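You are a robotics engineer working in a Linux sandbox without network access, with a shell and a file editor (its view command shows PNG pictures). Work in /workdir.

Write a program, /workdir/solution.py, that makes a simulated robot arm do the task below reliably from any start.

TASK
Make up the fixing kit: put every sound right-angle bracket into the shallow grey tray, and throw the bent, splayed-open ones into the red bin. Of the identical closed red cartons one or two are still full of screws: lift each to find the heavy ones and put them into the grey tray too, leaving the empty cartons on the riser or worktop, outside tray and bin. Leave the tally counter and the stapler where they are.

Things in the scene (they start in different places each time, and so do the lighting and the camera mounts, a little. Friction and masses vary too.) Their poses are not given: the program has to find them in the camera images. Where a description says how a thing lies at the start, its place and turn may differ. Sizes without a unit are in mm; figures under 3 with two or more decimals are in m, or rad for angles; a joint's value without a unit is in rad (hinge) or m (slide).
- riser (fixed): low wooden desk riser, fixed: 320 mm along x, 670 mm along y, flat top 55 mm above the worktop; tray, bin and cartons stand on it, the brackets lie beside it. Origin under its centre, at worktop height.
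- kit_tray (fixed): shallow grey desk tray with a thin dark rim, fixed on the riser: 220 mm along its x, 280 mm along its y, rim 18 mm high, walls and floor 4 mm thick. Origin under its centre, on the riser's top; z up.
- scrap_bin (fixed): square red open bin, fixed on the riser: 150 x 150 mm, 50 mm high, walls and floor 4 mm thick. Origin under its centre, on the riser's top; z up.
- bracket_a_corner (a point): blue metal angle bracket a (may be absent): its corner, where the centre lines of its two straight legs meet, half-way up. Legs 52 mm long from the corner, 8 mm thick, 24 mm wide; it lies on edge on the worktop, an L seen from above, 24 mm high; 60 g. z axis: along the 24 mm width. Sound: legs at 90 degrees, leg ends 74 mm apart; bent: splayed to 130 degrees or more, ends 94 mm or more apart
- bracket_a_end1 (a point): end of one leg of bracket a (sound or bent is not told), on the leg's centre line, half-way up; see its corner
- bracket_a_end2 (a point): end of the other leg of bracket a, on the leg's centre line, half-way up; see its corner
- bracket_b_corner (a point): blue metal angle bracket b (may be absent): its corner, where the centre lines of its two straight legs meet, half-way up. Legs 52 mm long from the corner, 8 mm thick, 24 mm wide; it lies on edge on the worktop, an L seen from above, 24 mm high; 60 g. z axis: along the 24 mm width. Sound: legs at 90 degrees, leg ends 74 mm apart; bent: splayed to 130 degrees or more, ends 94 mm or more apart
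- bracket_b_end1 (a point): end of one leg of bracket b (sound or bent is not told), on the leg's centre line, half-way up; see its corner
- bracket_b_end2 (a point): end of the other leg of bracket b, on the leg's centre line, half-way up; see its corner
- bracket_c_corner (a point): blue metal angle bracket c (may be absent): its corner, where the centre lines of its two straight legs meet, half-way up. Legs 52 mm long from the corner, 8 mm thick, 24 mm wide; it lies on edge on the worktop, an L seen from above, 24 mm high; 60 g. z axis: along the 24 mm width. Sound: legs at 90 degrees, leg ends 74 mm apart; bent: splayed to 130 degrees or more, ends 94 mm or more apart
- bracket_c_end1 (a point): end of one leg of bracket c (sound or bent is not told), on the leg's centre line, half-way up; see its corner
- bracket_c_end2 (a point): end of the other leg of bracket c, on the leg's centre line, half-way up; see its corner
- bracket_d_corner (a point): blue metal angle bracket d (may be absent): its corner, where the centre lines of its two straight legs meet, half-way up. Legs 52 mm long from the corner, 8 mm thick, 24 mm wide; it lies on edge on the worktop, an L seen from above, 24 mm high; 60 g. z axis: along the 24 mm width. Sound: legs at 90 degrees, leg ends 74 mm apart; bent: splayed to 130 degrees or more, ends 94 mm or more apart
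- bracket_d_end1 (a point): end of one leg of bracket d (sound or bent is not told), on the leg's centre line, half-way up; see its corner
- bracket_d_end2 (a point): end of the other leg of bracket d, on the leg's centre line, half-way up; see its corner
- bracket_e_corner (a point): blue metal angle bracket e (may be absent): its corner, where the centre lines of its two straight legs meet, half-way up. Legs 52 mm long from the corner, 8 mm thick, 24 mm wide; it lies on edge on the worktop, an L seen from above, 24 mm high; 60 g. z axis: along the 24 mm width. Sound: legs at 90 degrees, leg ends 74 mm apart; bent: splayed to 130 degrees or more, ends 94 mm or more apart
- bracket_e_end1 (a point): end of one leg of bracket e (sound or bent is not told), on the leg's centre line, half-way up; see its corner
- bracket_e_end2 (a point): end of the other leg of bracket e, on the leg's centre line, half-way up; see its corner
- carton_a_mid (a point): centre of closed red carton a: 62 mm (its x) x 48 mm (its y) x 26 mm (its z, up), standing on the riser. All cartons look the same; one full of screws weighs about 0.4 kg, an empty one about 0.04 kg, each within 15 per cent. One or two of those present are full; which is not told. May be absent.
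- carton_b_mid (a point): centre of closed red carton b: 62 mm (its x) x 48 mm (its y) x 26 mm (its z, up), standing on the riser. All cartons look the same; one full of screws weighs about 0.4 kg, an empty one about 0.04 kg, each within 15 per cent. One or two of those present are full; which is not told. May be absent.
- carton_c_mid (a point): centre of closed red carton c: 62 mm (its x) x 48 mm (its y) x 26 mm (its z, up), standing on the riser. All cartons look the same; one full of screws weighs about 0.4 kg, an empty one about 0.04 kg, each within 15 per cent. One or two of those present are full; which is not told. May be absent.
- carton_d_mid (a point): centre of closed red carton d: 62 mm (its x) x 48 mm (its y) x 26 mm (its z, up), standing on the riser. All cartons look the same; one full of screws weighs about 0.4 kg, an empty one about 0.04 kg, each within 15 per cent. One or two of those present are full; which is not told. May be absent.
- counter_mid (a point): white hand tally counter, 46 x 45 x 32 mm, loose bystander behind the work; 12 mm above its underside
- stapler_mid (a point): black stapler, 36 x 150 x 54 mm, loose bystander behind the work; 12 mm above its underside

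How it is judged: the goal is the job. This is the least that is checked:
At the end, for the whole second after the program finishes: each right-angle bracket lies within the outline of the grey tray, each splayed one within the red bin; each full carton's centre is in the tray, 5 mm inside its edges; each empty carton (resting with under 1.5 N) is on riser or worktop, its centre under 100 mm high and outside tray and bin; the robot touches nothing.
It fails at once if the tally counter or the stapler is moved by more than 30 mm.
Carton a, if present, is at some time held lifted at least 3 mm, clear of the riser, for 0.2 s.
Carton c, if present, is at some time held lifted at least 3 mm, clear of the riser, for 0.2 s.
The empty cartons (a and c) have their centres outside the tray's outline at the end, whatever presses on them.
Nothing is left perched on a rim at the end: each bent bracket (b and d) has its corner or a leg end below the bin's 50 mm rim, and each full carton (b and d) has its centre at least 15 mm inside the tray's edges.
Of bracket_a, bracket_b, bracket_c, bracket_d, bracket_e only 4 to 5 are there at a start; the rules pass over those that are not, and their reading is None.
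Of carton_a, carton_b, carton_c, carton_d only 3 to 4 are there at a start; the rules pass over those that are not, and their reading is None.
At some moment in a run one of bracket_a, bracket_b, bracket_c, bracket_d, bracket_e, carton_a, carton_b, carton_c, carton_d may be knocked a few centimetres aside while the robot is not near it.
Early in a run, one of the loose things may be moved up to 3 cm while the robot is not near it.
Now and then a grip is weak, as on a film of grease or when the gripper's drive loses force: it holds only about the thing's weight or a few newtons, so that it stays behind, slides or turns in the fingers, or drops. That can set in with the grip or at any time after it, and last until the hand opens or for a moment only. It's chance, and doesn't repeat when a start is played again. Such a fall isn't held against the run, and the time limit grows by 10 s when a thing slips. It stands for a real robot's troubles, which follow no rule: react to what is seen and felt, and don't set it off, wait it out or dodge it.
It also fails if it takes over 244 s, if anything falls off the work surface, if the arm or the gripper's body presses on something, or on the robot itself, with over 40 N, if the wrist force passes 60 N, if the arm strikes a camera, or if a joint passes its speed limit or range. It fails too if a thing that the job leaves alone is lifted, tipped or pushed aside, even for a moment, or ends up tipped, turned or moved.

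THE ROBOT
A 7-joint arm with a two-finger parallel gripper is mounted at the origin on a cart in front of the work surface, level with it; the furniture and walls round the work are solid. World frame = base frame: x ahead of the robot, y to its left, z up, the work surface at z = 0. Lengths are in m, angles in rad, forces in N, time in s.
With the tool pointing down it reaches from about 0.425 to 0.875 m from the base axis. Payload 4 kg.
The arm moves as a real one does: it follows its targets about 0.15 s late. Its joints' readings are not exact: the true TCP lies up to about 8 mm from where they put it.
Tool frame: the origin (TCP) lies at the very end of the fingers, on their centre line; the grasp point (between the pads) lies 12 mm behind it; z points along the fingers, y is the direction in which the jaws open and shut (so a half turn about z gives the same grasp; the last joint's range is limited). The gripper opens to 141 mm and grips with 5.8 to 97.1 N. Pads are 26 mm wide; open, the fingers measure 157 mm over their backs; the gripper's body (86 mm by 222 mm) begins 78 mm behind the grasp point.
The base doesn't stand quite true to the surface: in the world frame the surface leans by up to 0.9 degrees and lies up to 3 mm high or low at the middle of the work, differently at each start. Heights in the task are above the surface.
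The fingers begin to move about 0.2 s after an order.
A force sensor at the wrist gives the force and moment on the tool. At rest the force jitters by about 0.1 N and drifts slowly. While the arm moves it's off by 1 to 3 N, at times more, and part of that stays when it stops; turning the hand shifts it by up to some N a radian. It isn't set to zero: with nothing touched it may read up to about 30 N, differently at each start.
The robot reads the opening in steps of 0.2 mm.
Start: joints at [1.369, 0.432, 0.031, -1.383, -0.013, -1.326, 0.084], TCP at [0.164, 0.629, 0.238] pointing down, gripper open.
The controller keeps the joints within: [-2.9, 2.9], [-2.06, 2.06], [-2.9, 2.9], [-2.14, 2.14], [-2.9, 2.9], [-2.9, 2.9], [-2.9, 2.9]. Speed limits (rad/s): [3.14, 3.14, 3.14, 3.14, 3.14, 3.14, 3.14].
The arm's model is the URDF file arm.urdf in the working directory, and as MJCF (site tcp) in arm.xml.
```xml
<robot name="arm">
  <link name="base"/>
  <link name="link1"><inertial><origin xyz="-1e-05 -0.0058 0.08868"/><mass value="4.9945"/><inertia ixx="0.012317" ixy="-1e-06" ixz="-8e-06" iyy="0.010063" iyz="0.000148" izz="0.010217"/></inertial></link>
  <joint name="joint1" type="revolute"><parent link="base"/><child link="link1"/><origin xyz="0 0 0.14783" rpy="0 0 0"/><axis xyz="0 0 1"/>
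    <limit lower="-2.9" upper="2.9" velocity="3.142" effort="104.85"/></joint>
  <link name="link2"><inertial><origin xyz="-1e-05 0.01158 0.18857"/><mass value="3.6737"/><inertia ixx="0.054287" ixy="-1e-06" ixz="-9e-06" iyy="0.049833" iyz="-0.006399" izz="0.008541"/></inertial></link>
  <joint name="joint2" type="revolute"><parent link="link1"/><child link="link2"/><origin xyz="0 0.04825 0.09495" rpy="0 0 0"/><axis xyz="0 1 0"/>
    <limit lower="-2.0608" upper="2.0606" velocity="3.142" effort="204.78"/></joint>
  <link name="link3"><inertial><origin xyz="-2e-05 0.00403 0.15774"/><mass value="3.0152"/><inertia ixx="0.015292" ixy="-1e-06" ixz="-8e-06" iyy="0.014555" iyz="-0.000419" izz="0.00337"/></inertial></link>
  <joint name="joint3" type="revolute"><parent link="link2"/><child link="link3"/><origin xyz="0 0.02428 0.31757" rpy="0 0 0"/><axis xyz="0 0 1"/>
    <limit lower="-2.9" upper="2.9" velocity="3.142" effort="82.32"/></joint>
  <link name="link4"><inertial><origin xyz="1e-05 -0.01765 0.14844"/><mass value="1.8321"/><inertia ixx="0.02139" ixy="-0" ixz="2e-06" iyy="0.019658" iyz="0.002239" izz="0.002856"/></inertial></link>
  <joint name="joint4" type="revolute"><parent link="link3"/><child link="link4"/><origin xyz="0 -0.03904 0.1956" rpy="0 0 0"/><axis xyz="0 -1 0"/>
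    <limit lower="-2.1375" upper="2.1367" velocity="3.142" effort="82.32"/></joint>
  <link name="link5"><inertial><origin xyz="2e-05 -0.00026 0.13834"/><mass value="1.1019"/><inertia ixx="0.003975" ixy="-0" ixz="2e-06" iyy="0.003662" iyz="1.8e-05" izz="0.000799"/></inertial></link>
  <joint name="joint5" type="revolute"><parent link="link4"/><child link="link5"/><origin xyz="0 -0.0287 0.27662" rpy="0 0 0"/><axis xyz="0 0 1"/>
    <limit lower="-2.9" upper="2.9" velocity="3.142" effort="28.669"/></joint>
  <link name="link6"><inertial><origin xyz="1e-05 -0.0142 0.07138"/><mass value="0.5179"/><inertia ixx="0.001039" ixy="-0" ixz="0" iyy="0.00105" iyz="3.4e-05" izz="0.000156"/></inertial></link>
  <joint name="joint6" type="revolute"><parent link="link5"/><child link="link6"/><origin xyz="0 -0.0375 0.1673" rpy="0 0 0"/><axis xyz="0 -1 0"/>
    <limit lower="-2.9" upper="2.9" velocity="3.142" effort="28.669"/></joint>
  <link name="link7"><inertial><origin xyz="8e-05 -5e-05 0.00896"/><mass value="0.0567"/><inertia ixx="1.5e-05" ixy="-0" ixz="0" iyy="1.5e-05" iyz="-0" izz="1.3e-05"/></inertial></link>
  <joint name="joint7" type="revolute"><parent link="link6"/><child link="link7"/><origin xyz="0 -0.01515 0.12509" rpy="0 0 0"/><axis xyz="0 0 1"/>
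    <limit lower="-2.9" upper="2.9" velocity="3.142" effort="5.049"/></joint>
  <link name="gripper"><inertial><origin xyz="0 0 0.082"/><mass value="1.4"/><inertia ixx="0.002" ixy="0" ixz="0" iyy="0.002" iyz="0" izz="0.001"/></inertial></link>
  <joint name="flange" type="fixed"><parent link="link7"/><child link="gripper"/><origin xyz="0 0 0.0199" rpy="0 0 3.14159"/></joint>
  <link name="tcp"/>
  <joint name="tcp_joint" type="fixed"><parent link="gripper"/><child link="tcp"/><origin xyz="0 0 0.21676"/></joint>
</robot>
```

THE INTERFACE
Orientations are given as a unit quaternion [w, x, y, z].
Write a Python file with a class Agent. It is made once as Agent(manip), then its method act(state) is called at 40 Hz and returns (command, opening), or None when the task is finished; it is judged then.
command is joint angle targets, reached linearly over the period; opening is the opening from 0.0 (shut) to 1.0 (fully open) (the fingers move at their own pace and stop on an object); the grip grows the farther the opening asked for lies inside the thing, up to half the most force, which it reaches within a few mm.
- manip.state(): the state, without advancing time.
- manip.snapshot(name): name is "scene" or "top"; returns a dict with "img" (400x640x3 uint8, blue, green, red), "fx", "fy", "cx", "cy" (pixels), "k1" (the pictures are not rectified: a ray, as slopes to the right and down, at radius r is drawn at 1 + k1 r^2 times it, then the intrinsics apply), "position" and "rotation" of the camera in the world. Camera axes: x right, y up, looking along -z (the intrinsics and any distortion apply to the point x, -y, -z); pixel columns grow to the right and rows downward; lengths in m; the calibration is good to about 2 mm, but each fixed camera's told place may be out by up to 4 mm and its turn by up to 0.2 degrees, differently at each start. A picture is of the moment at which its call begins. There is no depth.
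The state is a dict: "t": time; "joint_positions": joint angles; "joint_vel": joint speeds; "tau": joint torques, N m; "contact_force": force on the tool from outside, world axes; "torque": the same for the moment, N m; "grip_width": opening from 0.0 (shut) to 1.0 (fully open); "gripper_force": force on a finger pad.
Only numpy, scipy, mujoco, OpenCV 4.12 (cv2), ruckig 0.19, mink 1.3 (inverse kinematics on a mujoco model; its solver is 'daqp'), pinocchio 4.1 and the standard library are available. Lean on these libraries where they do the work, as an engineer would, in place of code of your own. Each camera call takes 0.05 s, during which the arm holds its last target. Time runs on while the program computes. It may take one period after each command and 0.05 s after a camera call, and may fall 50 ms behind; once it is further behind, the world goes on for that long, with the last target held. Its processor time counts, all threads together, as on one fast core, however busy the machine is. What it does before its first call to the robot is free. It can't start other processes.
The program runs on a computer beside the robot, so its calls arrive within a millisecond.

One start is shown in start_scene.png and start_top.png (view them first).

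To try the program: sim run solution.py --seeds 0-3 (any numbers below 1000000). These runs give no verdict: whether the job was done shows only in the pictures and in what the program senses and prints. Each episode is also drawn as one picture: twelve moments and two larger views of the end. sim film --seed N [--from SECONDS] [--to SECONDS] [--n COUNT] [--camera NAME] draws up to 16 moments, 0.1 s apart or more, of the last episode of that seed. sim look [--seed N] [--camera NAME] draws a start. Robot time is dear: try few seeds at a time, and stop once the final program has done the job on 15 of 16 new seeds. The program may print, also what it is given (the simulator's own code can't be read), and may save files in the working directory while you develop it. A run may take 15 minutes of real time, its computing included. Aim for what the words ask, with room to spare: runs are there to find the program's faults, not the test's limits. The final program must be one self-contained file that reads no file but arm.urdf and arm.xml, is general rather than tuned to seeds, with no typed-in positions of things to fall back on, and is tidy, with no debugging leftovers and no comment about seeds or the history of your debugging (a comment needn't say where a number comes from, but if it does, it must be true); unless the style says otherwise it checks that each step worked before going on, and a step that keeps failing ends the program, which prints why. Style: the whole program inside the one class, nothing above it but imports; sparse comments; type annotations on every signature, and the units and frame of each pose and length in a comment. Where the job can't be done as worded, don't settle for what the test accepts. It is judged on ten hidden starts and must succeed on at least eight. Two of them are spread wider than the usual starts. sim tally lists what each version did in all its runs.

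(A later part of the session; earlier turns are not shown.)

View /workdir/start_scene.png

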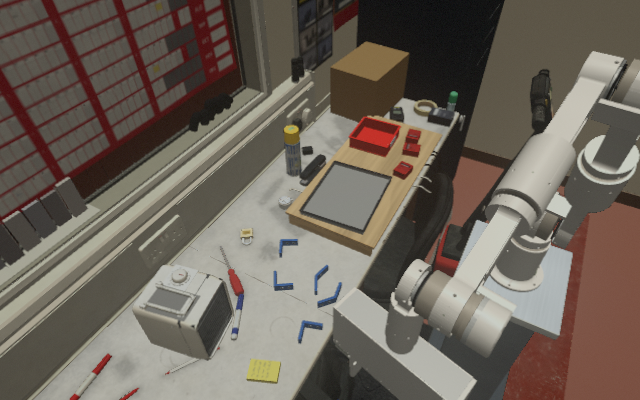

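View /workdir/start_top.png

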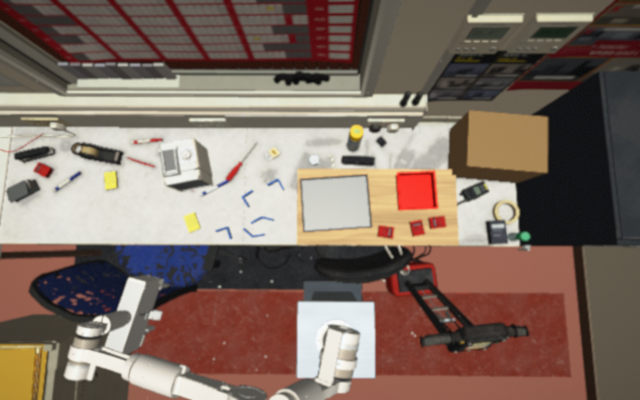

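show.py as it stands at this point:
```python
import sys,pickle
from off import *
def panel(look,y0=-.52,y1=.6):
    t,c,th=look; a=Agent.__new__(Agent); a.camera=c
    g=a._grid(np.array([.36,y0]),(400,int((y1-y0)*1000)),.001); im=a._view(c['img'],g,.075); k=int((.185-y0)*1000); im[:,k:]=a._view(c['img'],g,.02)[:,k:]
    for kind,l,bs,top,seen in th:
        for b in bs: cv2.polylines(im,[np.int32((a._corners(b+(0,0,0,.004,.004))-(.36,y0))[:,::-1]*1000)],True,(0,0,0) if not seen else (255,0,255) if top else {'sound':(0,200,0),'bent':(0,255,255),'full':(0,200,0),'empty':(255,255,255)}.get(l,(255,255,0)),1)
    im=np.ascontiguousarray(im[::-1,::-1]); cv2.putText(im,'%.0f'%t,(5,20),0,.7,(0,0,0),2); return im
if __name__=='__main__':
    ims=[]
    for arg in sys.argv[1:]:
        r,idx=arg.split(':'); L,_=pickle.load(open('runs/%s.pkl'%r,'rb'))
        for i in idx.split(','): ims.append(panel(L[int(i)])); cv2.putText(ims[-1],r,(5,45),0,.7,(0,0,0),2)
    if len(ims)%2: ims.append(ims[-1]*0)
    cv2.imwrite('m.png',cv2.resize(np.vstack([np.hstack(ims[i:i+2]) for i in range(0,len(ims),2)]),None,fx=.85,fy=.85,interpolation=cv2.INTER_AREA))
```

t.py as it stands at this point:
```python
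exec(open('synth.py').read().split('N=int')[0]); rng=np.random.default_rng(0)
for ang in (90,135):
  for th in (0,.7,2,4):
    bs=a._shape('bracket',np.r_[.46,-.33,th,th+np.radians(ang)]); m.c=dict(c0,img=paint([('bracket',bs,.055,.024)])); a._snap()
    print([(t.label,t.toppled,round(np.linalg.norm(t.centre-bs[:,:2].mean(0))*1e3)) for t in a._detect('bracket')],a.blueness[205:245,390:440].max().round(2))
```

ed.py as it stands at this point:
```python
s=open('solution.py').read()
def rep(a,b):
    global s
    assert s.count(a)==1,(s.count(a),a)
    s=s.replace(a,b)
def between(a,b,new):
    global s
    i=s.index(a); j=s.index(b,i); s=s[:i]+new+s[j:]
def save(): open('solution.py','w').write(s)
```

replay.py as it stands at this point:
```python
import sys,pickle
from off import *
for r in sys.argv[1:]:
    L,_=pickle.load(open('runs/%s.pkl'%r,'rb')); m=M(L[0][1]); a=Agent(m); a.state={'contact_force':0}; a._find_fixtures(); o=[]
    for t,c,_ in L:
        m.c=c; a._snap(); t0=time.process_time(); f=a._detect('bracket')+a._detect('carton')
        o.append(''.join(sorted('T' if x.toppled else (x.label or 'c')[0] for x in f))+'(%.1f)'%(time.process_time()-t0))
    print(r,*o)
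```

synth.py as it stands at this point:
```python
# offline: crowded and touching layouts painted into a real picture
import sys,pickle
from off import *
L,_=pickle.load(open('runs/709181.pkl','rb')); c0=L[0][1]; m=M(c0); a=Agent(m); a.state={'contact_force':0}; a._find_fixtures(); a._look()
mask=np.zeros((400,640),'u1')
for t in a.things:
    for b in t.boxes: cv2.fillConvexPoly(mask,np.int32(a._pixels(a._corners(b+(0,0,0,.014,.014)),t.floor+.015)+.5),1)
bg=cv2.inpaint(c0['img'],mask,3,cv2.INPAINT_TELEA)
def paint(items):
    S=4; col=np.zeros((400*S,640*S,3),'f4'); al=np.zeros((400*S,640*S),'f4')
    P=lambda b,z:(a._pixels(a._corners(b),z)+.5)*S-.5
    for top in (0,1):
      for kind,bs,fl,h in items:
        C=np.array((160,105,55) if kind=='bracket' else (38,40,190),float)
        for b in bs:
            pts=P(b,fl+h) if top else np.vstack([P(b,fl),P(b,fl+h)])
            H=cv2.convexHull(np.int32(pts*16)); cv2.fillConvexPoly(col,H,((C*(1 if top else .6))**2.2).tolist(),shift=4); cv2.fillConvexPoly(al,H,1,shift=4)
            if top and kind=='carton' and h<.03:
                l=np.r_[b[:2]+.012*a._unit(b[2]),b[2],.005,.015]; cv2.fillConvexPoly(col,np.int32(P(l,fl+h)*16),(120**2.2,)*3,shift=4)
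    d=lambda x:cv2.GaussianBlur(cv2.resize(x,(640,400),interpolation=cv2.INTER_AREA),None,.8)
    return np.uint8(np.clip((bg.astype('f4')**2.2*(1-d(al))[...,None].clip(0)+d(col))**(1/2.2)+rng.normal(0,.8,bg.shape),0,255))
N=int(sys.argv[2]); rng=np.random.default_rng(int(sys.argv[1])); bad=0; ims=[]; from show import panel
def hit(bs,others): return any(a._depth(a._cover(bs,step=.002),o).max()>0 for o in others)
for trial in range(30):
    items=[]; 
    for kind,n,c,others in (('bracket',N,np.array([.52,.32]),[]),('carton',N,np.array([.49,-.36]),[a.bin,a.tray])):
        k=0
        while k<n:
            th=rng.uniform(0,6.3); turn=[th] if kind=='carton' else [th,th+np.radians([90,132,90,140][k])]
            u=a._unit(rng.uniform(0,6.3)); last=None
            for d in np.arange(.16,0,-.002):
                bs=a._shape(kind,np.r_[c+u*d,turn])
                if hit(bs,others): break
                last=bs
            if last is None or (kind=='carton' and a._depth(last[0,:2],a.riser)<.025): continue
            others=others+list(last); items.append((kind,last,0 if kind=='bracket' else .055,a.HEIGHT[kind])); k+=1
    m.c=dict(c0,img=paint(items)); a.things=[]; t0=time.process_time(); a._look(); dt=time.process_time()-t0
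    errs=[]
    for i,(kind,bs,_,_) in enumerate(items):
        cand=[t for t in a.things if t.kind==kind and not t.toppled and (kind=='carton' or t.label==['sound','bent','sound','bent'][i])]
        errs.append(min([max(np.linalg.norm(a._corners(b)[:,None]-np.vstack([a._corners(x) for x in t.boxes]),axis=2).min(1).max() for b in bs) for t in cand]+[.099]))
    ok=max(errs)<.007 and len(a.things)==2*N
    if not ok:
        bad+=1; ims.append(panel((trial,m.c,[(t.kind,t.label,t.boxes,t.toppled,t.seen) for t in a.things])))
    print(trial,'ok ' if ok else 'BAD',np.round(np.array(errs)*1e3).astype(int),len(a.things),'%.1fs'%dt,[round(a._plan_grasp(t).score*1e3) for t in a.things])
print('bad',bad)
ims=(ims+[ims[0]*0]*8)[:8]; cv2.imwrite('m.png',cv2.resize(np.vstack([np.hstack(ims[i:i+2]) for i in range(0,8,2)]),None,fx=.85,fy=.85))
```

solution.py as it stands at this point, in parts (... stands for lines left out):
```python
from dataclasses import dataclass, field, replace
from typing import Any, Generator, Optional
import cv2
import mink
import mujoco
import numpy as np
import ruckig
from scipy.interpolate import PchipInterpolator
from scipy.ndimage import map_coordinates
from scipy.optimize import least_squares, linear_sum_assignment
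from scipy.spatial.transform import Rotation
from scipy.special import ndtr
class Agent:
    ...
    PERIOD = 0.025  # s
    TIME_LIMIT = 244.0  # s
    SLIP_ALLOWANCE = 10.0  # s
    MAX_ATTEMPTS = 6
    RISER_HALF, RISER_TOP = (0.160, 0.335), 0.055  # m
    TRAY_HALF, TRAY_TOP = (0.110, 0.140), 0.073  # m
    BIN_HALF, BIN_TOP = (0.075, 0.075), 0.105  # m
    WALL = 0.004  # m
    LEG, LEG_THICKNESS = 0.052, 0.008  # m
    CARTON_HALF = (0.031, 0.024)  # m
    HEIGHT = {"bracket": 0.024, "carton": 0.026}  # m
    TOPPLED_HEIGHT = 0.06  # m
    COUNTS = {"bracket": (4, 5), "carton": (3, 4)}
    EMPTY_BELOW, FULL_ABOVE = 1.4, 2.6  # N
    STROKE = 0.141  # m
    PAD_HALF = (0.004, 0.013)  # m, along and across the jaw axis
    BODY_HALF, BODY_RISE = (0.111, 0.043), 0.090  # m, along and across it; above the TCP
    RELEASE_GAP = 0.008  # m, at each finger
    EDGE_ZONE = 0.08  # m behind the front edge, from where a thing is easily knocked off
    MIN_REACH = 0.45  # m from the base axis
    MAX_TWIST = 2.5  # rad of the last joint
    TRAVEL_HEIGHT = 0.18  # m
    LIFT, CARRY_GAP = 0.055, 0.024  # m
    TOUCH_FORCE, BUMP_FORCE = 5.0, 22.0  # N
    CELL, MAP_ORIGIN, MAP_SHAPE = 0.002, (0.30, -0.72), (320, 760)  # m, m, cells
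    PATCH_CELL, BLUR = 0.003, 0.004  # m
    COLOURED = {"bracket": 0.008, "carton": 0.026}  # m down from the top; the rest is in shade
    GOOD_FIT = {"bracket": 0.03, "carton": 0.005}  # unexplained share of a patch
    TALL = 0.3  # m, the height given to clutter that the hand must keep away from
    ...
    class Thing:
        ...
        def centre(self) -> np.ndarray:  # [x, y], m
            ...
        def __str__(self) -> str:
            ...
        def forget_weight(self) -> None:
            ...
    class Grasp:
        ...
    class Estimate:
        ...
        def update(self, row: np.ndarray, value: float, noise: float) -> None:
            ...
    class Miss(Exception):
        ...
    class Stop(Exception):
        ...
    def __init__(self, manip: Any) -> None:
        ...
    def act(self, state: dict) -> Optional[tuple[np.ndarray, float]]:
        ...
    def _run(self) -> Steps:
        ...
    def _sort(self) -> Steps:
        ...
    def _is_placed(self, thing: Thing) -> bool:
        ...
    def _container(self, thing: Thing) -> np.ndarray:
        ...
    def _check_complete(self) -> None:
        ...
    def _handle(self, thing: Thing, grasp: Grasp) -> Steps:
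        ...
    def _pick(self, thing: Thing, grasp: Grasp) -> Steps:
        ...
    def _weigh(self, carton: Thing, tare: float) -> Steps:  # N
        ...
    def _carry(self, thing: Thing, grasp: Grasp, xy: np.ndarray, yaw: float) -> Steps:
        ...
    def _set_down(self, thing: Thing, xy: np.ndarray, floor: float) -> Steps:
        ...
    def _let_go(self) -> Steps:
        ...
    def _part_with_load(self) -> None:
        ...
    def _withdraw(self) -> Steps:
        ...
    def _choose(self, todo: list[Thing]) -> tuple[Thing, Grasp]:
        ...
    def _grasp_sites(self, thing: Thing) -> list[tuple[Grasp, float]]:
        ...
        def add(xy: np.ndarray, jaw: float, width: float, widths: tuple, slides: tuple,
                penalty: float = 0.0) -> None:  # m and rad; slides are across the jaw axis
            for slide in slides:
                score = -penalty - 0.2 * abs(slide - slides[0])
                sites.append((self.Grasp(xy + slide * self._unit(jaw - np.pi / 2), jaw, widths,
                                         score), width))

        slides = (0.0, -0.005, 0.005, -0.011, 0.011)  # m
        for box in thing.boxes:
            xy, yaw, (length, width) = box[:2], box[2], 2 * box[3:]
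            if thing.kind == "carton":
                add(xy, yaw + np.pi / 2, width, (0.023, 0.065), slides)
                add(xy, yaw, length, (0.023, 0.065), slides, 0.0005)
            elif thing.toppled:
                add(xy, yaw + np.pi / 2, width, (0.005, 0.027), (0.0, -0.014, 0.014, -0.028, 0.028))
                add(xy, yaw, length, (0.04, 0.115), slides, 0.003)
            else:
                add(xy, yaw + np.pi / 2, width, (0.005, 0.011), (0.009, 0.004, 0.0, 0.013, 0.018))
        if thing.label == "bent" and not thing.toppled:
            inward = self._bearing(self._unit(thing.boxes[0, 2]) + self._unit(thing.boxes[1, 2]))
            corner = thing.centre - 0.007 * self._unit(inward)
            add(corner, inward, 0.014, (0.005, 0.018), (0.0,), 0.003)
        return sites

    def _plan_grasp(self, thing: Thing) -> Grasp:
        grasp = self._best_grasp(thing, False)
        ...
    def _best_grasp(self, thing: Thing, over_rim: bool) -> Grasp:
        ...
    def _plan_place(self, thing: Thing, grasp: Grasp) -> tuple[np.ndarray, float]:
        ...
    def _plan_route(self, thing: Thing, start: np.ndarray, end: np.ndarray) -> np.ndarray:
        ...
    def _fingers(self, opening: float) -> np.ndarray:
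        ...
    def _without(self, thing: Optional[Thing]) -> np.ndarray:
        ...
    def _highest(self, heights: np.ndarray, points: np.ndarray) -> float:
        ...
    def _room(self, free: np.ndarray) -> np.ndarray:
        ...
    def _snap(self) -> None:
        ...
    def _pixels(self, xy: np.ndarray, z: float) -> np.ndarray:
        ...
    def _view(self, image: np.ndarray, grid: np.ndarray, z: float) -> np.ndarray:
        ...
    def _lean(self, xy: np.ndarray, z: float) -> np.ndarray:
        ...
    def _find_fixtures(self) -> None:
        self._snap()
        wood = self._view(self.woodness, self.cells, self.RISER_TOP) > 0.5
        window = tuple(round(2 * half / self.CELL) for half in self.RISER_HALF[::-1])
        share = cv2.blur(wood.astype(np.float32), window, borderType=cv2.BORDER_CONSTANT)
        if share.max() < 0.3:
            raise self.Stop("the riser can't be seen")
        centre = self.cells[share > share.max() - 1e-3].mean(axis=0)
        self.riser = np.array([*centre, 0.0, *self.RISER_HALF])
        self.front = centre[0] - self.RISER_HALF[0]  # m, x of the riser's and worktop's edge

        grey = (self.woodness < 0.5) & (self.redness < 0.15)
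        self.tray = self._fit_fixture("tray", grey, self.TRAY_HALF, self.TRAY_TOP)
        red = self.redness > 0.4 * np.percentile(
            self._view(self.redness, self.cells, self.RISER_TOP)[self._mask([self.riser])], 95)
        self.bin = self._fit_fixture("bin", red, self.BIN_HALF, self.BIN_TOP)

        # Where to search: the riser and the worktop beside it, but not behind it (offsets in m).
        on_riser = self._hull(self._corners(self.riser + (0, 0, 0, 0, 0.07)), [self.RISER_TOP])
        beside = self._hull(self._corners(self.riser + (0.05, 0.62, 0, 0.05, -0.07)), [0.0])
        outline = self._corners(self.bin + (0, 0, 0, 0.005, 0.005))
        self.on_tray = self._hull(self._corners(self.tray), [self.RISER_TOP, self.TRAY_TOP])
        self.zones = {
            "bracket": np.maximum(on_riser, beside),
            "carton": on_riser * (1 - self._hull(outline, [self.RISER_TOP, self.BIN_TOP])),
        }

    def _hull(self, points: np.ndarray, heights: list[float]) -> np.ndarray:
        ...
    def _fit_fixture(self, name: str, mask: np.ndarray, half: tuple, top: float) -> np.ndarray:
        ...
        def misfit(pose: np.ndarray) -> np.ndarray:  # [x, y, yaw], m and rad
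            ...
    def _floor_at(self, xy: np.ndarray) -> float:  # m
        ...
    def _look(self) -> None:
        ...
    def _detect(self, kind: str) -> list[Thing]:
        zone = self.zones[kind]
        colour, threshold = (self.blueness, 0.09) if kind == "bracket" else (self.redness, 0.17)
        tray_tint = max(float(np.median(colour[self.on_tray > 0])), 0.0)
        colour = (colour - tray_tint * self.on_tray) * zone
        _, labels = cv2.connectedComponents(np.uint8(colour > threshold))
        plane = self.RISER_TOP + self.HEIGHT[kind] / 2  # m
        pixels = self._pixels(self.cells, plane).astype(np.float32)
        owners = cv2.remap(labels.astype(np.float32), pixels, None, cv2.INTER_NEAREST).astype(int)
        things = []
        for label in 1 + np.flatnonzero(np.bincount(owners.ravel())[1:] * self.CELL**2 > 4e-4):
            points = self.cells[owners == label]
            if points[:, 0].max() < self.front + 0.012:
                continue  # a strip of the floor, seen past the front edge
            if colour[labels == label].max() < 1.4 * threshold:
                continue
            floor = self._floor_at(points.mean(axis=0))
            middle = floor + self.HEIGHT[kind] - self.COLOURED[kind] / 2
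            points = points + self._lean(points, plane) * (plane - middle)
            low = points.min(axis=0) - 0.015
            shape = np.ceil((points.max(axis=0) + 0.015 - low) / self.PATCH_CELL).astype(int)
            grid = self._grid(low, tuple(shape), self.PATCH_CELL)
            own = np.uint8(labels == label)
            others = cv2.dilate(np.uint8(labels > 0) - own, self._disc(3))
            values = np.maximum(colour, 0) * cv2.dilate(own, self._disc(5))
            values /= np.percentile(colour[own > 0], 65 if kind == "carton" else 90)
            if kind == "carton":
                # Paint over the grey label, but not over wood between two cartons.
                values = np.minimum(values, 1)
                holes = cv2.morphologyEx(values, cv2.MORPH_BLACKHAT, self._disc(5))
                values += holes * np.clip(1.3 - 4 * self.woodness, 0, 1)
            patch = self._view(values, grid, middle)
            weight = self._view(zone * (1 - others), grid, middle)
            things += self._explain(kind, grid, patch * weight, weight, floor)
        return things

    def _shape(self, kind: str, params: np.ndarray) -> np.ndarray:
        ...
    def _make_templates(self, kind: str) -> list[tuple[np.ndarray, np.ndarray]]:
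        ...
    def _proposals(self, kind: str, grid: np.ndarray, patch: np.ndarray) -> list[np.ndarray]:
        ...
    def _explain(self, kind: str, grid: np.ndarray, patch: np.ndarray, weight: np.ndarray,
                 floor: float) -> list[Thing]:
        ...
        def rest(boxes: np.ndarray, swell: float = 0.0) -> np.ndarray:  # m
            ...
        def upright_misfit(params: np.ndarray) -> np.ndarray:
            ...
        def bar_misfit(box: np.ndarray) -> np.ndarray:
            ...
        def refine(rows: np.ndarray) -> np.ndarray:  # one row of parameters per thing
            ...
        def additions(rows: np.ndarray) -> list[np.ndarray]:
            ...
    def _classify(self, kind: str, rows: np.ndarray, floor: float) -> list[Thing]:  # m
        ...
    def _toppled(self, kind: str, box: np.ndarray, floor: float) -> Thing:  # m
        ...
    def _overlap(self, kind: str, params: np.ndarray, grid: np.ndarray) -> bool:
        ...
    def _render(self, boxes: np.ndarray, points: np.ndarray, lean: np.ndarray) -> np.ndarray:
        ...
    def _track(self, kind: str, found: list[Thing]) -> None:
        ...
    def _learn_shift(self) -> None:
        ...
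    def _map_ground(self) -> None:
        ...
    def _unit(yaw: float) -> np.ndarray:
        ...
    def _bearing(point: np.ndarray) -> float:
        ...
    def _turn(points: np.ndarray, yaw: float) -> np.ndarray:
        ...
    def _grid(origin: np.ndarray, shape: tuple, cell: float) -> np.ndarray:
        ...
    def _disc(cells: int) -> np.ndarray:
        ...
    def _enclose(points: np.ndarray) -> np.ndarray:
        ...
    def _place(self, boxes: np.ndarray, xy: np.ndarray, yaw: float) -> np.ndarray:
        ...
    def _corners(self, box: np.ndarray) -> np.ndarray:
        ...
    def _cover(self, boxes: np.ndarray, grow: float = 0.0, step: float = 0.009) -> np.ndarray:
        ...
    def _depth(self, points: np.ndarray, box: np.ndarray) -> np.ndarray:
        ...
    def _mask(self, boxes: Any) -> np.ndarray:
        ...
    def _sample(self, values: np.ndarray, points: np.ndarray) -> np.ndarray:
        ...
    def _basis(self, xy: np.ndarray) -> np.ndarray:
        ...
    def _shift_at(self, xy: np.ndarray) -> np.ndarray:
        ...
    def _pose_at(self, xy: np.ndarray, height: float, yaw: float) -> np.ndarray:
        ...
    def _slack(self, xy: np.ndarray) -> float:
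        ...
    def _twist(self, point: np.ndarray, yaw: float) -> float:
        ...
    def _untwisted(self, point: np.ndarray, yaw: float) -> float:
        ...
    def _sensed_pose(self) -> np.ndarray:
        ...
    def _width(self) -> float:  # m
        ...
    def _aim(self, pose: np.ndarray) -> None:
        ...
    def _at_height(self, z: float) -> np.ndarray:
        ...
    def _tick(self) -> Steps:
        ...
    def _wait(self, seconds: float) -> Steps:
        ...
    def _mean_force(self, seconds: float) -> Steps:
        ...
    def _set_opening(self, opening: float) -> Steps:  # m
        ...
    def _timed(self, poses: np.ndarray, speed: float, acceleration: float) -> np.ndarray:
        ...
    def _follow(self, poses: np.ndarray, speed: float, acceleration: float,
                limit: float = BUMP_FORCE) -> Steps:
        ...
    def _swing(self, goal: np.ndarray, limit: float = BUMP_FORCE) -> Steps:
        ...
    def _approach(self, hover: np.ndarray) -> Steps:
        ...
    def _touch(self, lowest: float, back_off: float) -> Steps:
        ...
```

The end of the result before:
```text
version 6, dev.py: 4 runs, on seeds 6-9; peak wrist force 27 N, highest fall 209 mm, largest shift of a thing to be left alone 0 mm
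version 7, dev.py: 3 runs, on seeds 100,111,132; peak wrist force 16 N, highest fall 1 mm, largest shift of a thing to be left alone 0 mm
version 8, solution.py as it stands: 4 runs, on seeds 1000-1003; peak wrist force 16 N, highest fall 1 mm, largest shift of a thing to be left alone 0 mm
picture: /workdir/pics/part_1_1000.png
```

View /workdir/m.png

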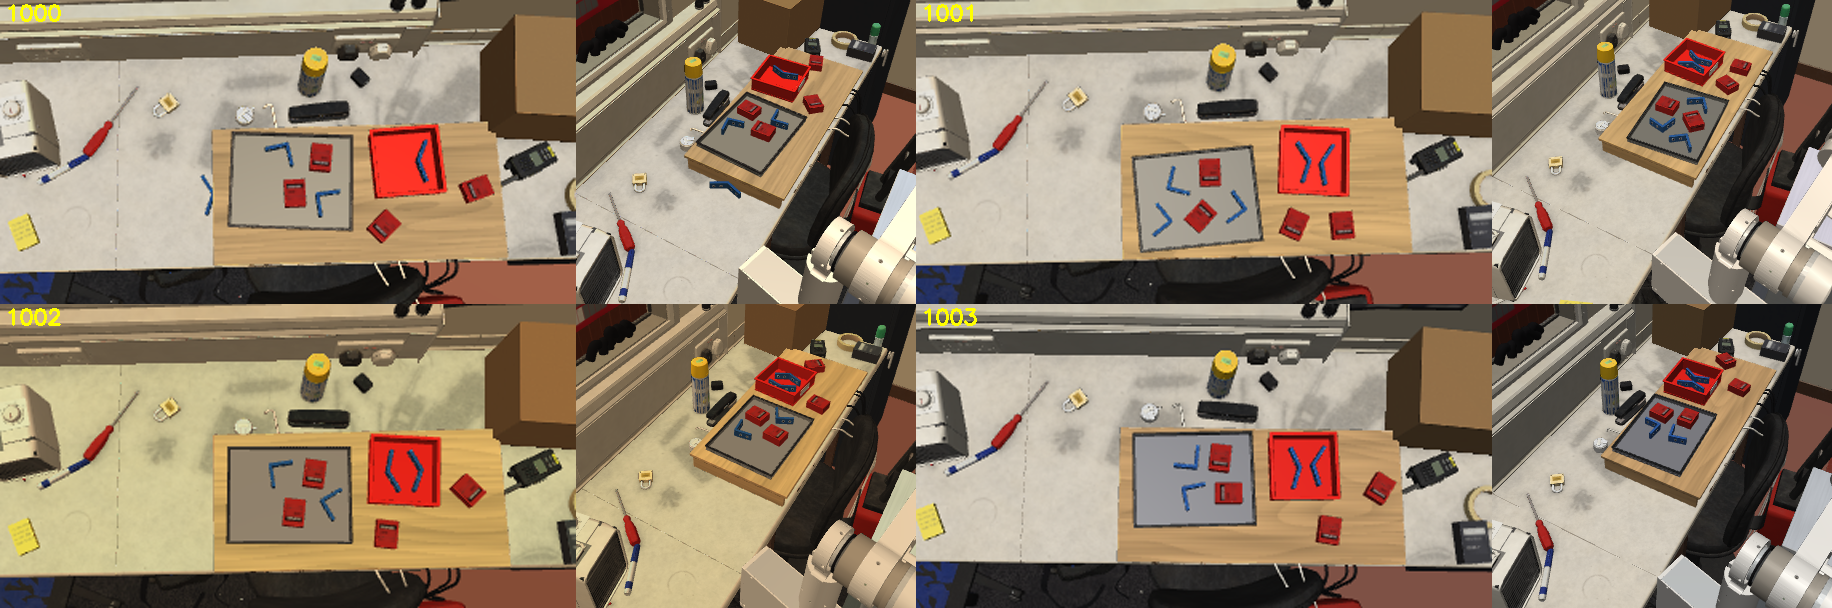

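```bash
cd /workdir; cat > t.py <<'E'
exec(open('synth.py').read().split('N=int')[0]); rng=np.random.default_rng(0)
from show import panel
S=4; big=np.zeros((1600,2560),'f4'); cv2.fillConvexPoly(big,np.int32(((a._pixels(a._corners(a.riser),.055)+.5)*S-.5)*16),1,shift=4)
src=open('synth.py').read(); src=src[src.index('def paint'):src.index('N=int')].replace("    d=lambda","    col*=(1-big)[...,None]; al*=1-big\n    d=lambda").replace('(160,105,55)','(135,95,55)'); exec(src)
ims=[]
for k in range(24):
    ang=(90,135)[k%2]; th=k*np.pi/12*1.03; bs=a._shape('bracket',np.r_[.52,.3,th,th+np.radians(ang)]); bs[:,1]+=a.riser[1]+.335-a._cover(bs)[:,1].min()
    m.c=dict(c0,img=paint([('bracket',bs,0,.024)])); a.things=[]; a._look()
    print(ang,[(t.label,t.toppled,round(np.linalg.norm(t.centre-bs[:,:2].mean(0))*1e3),round(a._plan_grasp(t).score*1e3)) for t in a.things],end=' | ' if k%4<3 else '\n')
    th=[(t.kind,t.label,t.boxes,t.toppled,t.seen) for t in a.things]
    for t in a.things: g=a._plan_grasp(t); th.append(('f','x',a._place(a._fingers(g.opening),g.xy,g.yaw)-(0,0,0,.004,.004),False,False))
    ims.append(panel((k,m.c,th))[120:340,300:480])
cv2.imwrite('m.png',np.vstack([np.hstack(ims[i:i+8]) for i in (0,8,16)]))
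E
export OMP_NUM_THREADS=1; python3 t.py; python3 - <<'E'
import ed
from ed import *
rep('''        self.zones = {''','''        near_riser = self._hull(self._corners(self.riser + (0, 0, 0, 0, 0.015)), [self.RISER_TOP])
        self.wood_cast = np.minimum(self.blueness, 0) * near_riser
        self.zones = {''')
rep('''        colour, threshold = (self.blueness, 0.09) if kind == "bracket" else (self.redness, 0.17)
''','''        colour, threshold = self.redness, 0.17
        if kind == "bracket":
            # Wood is the opposite of blue, and would blot out a bracket that lies against it.
            not_red = cv2.erode(np.uint8(colour < threshold), self._disc(5))
            colour, threshold = self.blueness - self.wood_cast * not_red, 0.09
''')
save()
E
echo; python3 t.py; python3 replay.py 689756 709183 933115 933176 475427 297522 475488 475516 933070 689879 689565 297562| sed 's/(0.[0-9]*)//g'
```

View /workdir/m.png

```text
90 [] | 135 [('bent', False, 1, 2)] | 90 [('sound', False, 1, 13)] | 135 [('bent', False, 6, 9)]
90 [('sound', False, 1, 15)] | 135 [('bent', False, 1, 21)] | 90 [('sound', False, 3, 19)] | 135 [('bent', False, 1, 20)]
90 [('sound', False, 1, 18)] | 135 [('bent', False, 2, 20)] | 90 [('sound', False, 1, 19)] | 135 [('bent', False, 2, 17)]
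90 [('sound', False, 1, 14)] | 135 [('bent', False, 2, -2)] | 90 [('sound', False, 1, 3)] | 135 [('bent', False, 1, 15)]
90 [('sound', False, 0, 9)] | 135 [('bent', False, 2, 20)] | 90 [('sound', False, 0, 19)] | 135 [('bent', False, 1, 21)]
90 [('sound', False, 0, 18)] | 135 [('bent', False, 1, 21)] | 90 [('sound', False, 0, 19)] | 135 [('bent', False, 4, 11)]

90 [('sound', False, 2, 19)] | 135 [('bent', False, 0, 1)] | 90 [('sound', False, 1, 13)] | 135 [('bent', False, 2, 7)]
90 [('sound', False, 1, 13)] | 135 [('bent', False, 0, 21)] | 90 [('sound', False, 1, 19)] | 135 [('bent', False, 1, 20)]
90 [('sound', False, 1, 18)] | 135 [('bent', False, 1, 20)] | 90 [('sound', False, 1, 19)] | 135 [('bent', False, 1, 16)]
90 [('sound', False, 1, 14)] | 135 [('bent', False, 1, -2)] | 90 [('sound', False, 1, 3)] | 135 [('bent', False, 0, 15)]
90 [('sound', False, 1, 8)] | 135 [('bent', False, 1, 20)] | 90 [('sound', False, 0, 19)] | 135 [('bent', False, 0, 20)]
90 [('sound', False, 1, 18)] | 135 [('bent', False, 0, 20)] | 90 [('sound', False, 0, 18)] | 135 [('bent', False, 1, 10)]
689756 Tbbccccss Tbbccccss Tbbccccss Tbbccccss Tbbccccss Tbbccccss Tbbccccss Tbbccccss Tbbccccss Tbbccccss Tbbccccss
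709183 Tbcccsss Tbcccsss Tbcccsss Tbcccsss Tbcccsss Tbcccsss Tbcccsss Tbcccsss Tbcccsss Tbcccsss
933115 Tbbcccsss Tbbcccsss Tbbcccsss Tbbcccsss Tbbcccsss TTbcccsss TTbcccsss TTbcccsss TTbcccsss TTbcccsss TTbcccsss TTbcccsss TTbcccsss
933176 Tbbcccsss Tbbcccsss TTbcccsss TTbcccsss TTbcccsss TTbcccsss TTTbccsss TTTbccsss TTTbccsss TTTbccsss TTTbccsss TTTbccsss TTTbccsss
475427 Tbbcccsss Tbbcccsss TTbcccsss(1.4) TTTcccsss(1.4) TTTcccsss(1.5) TTTcccsss(1.4) TTTcccsss(1.1) TTTcccsss(1.5) TTTcccsss(1.5) TTTcccsss(1.5) TTTcccsss(1.2) TTTcccsss TTTcccsss TTTcccsss
297522 Tbbccccsss Tbbccccsss Tbbccccsss Tbbccccsss Tbbccccsss Tbbccccsss Tbbccccsss Tbbccccsss Tbbccccsss Tbbccccsss Tbbccccsss Tbbccccsss
475488 Tbcccsss Tbcccsss TTcccsss TTcccsss TTcccsss TTcccsss TTcccsss TTTcccss TTTcccss TTTcccss TTTcccss TTTcccss TTTcccss TTTcccss TTTcccss TTTcccss
475516 Tbbcccsss Tbbcccsss TTbcccsss TTTcccsss TTTcccsss TTTcccsss TTTcccsss TTTcccsss TTTcccsss TTTcccsss TTTcccsss TTTcccsss TTTcccsss TTTcccsss TTTcccsss TTTcccsss TTTcccsss
933070 Tbcccsss Tbcccsss TTbcccss TTTcccss TTTcccss TTTcccss TTTcccss TTTcccss TTTcccss TTTcccss TTTcccss TTTcccss TTTcccss
689879 Tbbcccsss Tbbcccsss Tbbcccsss Tbbcccsss Tbbcccsss Tbbcccsss Tbbcccsss Tbbcccsss Tbbcccsss Tbbcccsss
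689565 Tbcccsss Tbcccsss Tbcccsss Tbcccsss Tbcccsss Tbcccsss Tbcccsss Tbcccsss Tbcccsss
297562 Tbbcccsss Tbbcccsss Tbbcccsss Tbbcccsss Tbbcccsss Tbbcccsss Tbbcccsss Tbbcccsss Tbbcccsss Tbbcccsss Tbbcccsss
```

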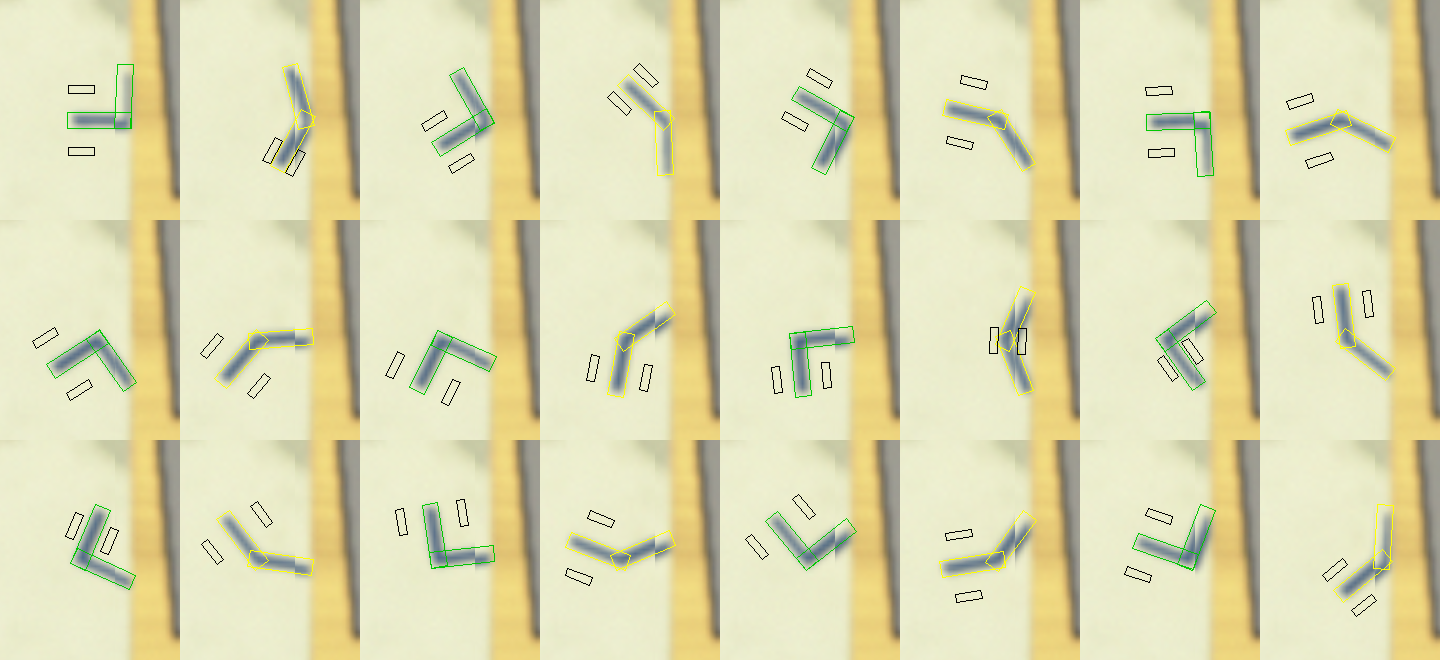

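```bash
cd /workdir; python3 - <<'E'
import ed
from ed import *
rep('''            add(corner, inward, 0.014, (0.005, 0.018), (0.0,), 0.003)
''','''            add(corner, inward, 0.014, (0.005, 0.018), (0.0,), 0.003)
            tips = np.array([leg[:2] + leg[3] * self._unit(leg[2]) for leg in thing.boxes])
            span = np.linalg.norm(tips[1] - tips[0]) + 0.004
            add(tips.mean(axis=0), inward + np.pi / 2, span, (0.09, 0.112), slides, 0.005)
''')
save()
E
export OMP_NUM_THREADS=1; python3 t.py; cat solution.py tail.py > dev.py; sim run dev.py --seeds 1000
```

```text
90 [('sound', False, 2, 19)] | 135 [('bent', False, 0, 6)] | 90 [('sound', False, 1, 13)] | 135 [('bent', False, 2, 7)]
90 [('sound', False, 1, 13)] | 135 [('bent', False, 0, 21)] | 90 [('sound', False, 1, 19)] | 135 [('bent', False, 1, 20)]
90 [('sound', False, 1, 18)] | 135 [('bent', False, 1, 20)] | 90 [('sound', False, 1, 19)] | 135 [('bent', False, 1, 16)]
90 [('sound', False, 1, 14)] | 135 [('bent', False, 1, -2)] | 90 [('sound', False, 1, 3)] | 135 [('bent', False, 0, 15)]
90 [('sound', False, 1, 8)] | 135 [('bent', False, 1, 20)] | 90 [('sound', False, 0, 19)] | 135 [('bent', False, 0, 20)]
90 [('sound', False, 1, 18)] | 135 [('bent', False, 0, 20)] | 90 [('sound', False, 0, 18)] | 135 [('bent', False, 1, 10)]
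seed 1000: ran (155.49 s, 5.37 s of it while the program computed)
  peaks (forces smoothed over 0.04 s; joint_speed as a share of its limit): {'wrist_N': 15.01, 'joint_speed': 0.49}
  printed:
    run 798896
    0.4 things ['sound', 'bent', 'bent', 'sound', 'carton', 'carton', 'carton', 'carton']
    0 bent (0.434,0.222) sc20 op54 dz-7.0 w7.8 gf49 dz5.0
    20 carton (0.445,-0.462) sc20 op94 dz0.8 w48.0 gf48 W=4.41 dz0.4
    37 sound (0.456,0.366) sc18 op50 dz-0.6 w7.8 gf48 dz-0.2
    54.0   CHANGED ['bent:46']
    54 carton (0.449,-0.219) sc15 op82 dz0.4 w47.9 gf48 W=0.74 dz-0.1
    71 carton (0.471,-0.319) sc15 op86 dz0.3 w47.9 gf48 W=4.33 dz-0.1
    88 carton (0.551,-0.443) sc15 op86 dz0.3 w47.9 gf49 W=0.58 dz-0.8
    104 sound (0.551,0.347) sc15 op46 dz0.4 w7.8 gf49 dz0.3
    122 bent (0.558,0.200) sc6 op129 dz0.2 w94.2 gf0
    131 s, bent bracket: it slipped from the fingers
    133.5   CHANGED ['bent:22T']
    133 bent (0.545,0.191) sc4 op119 TOPPLED dz0.2 w85.9 gf49 dz-0.5
    Done: sound bracket, bent bracket, bent bracket, sound bracket, empty carton (0.6 N), full carton (4.3 N), empty carton (0.7 N), full carton (4.4 N)
    innov [-0.9, 1.3, -0.2, -0.5, 1.8, -1.7, 1.5] shift [-5.6  0.  -8.   5.1  0.9 -8.2] level [ -3.2   5.3 -11.9]
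seed 1000 drawn, picture: /workdir/pics/film_25_1000.png
1 run
```

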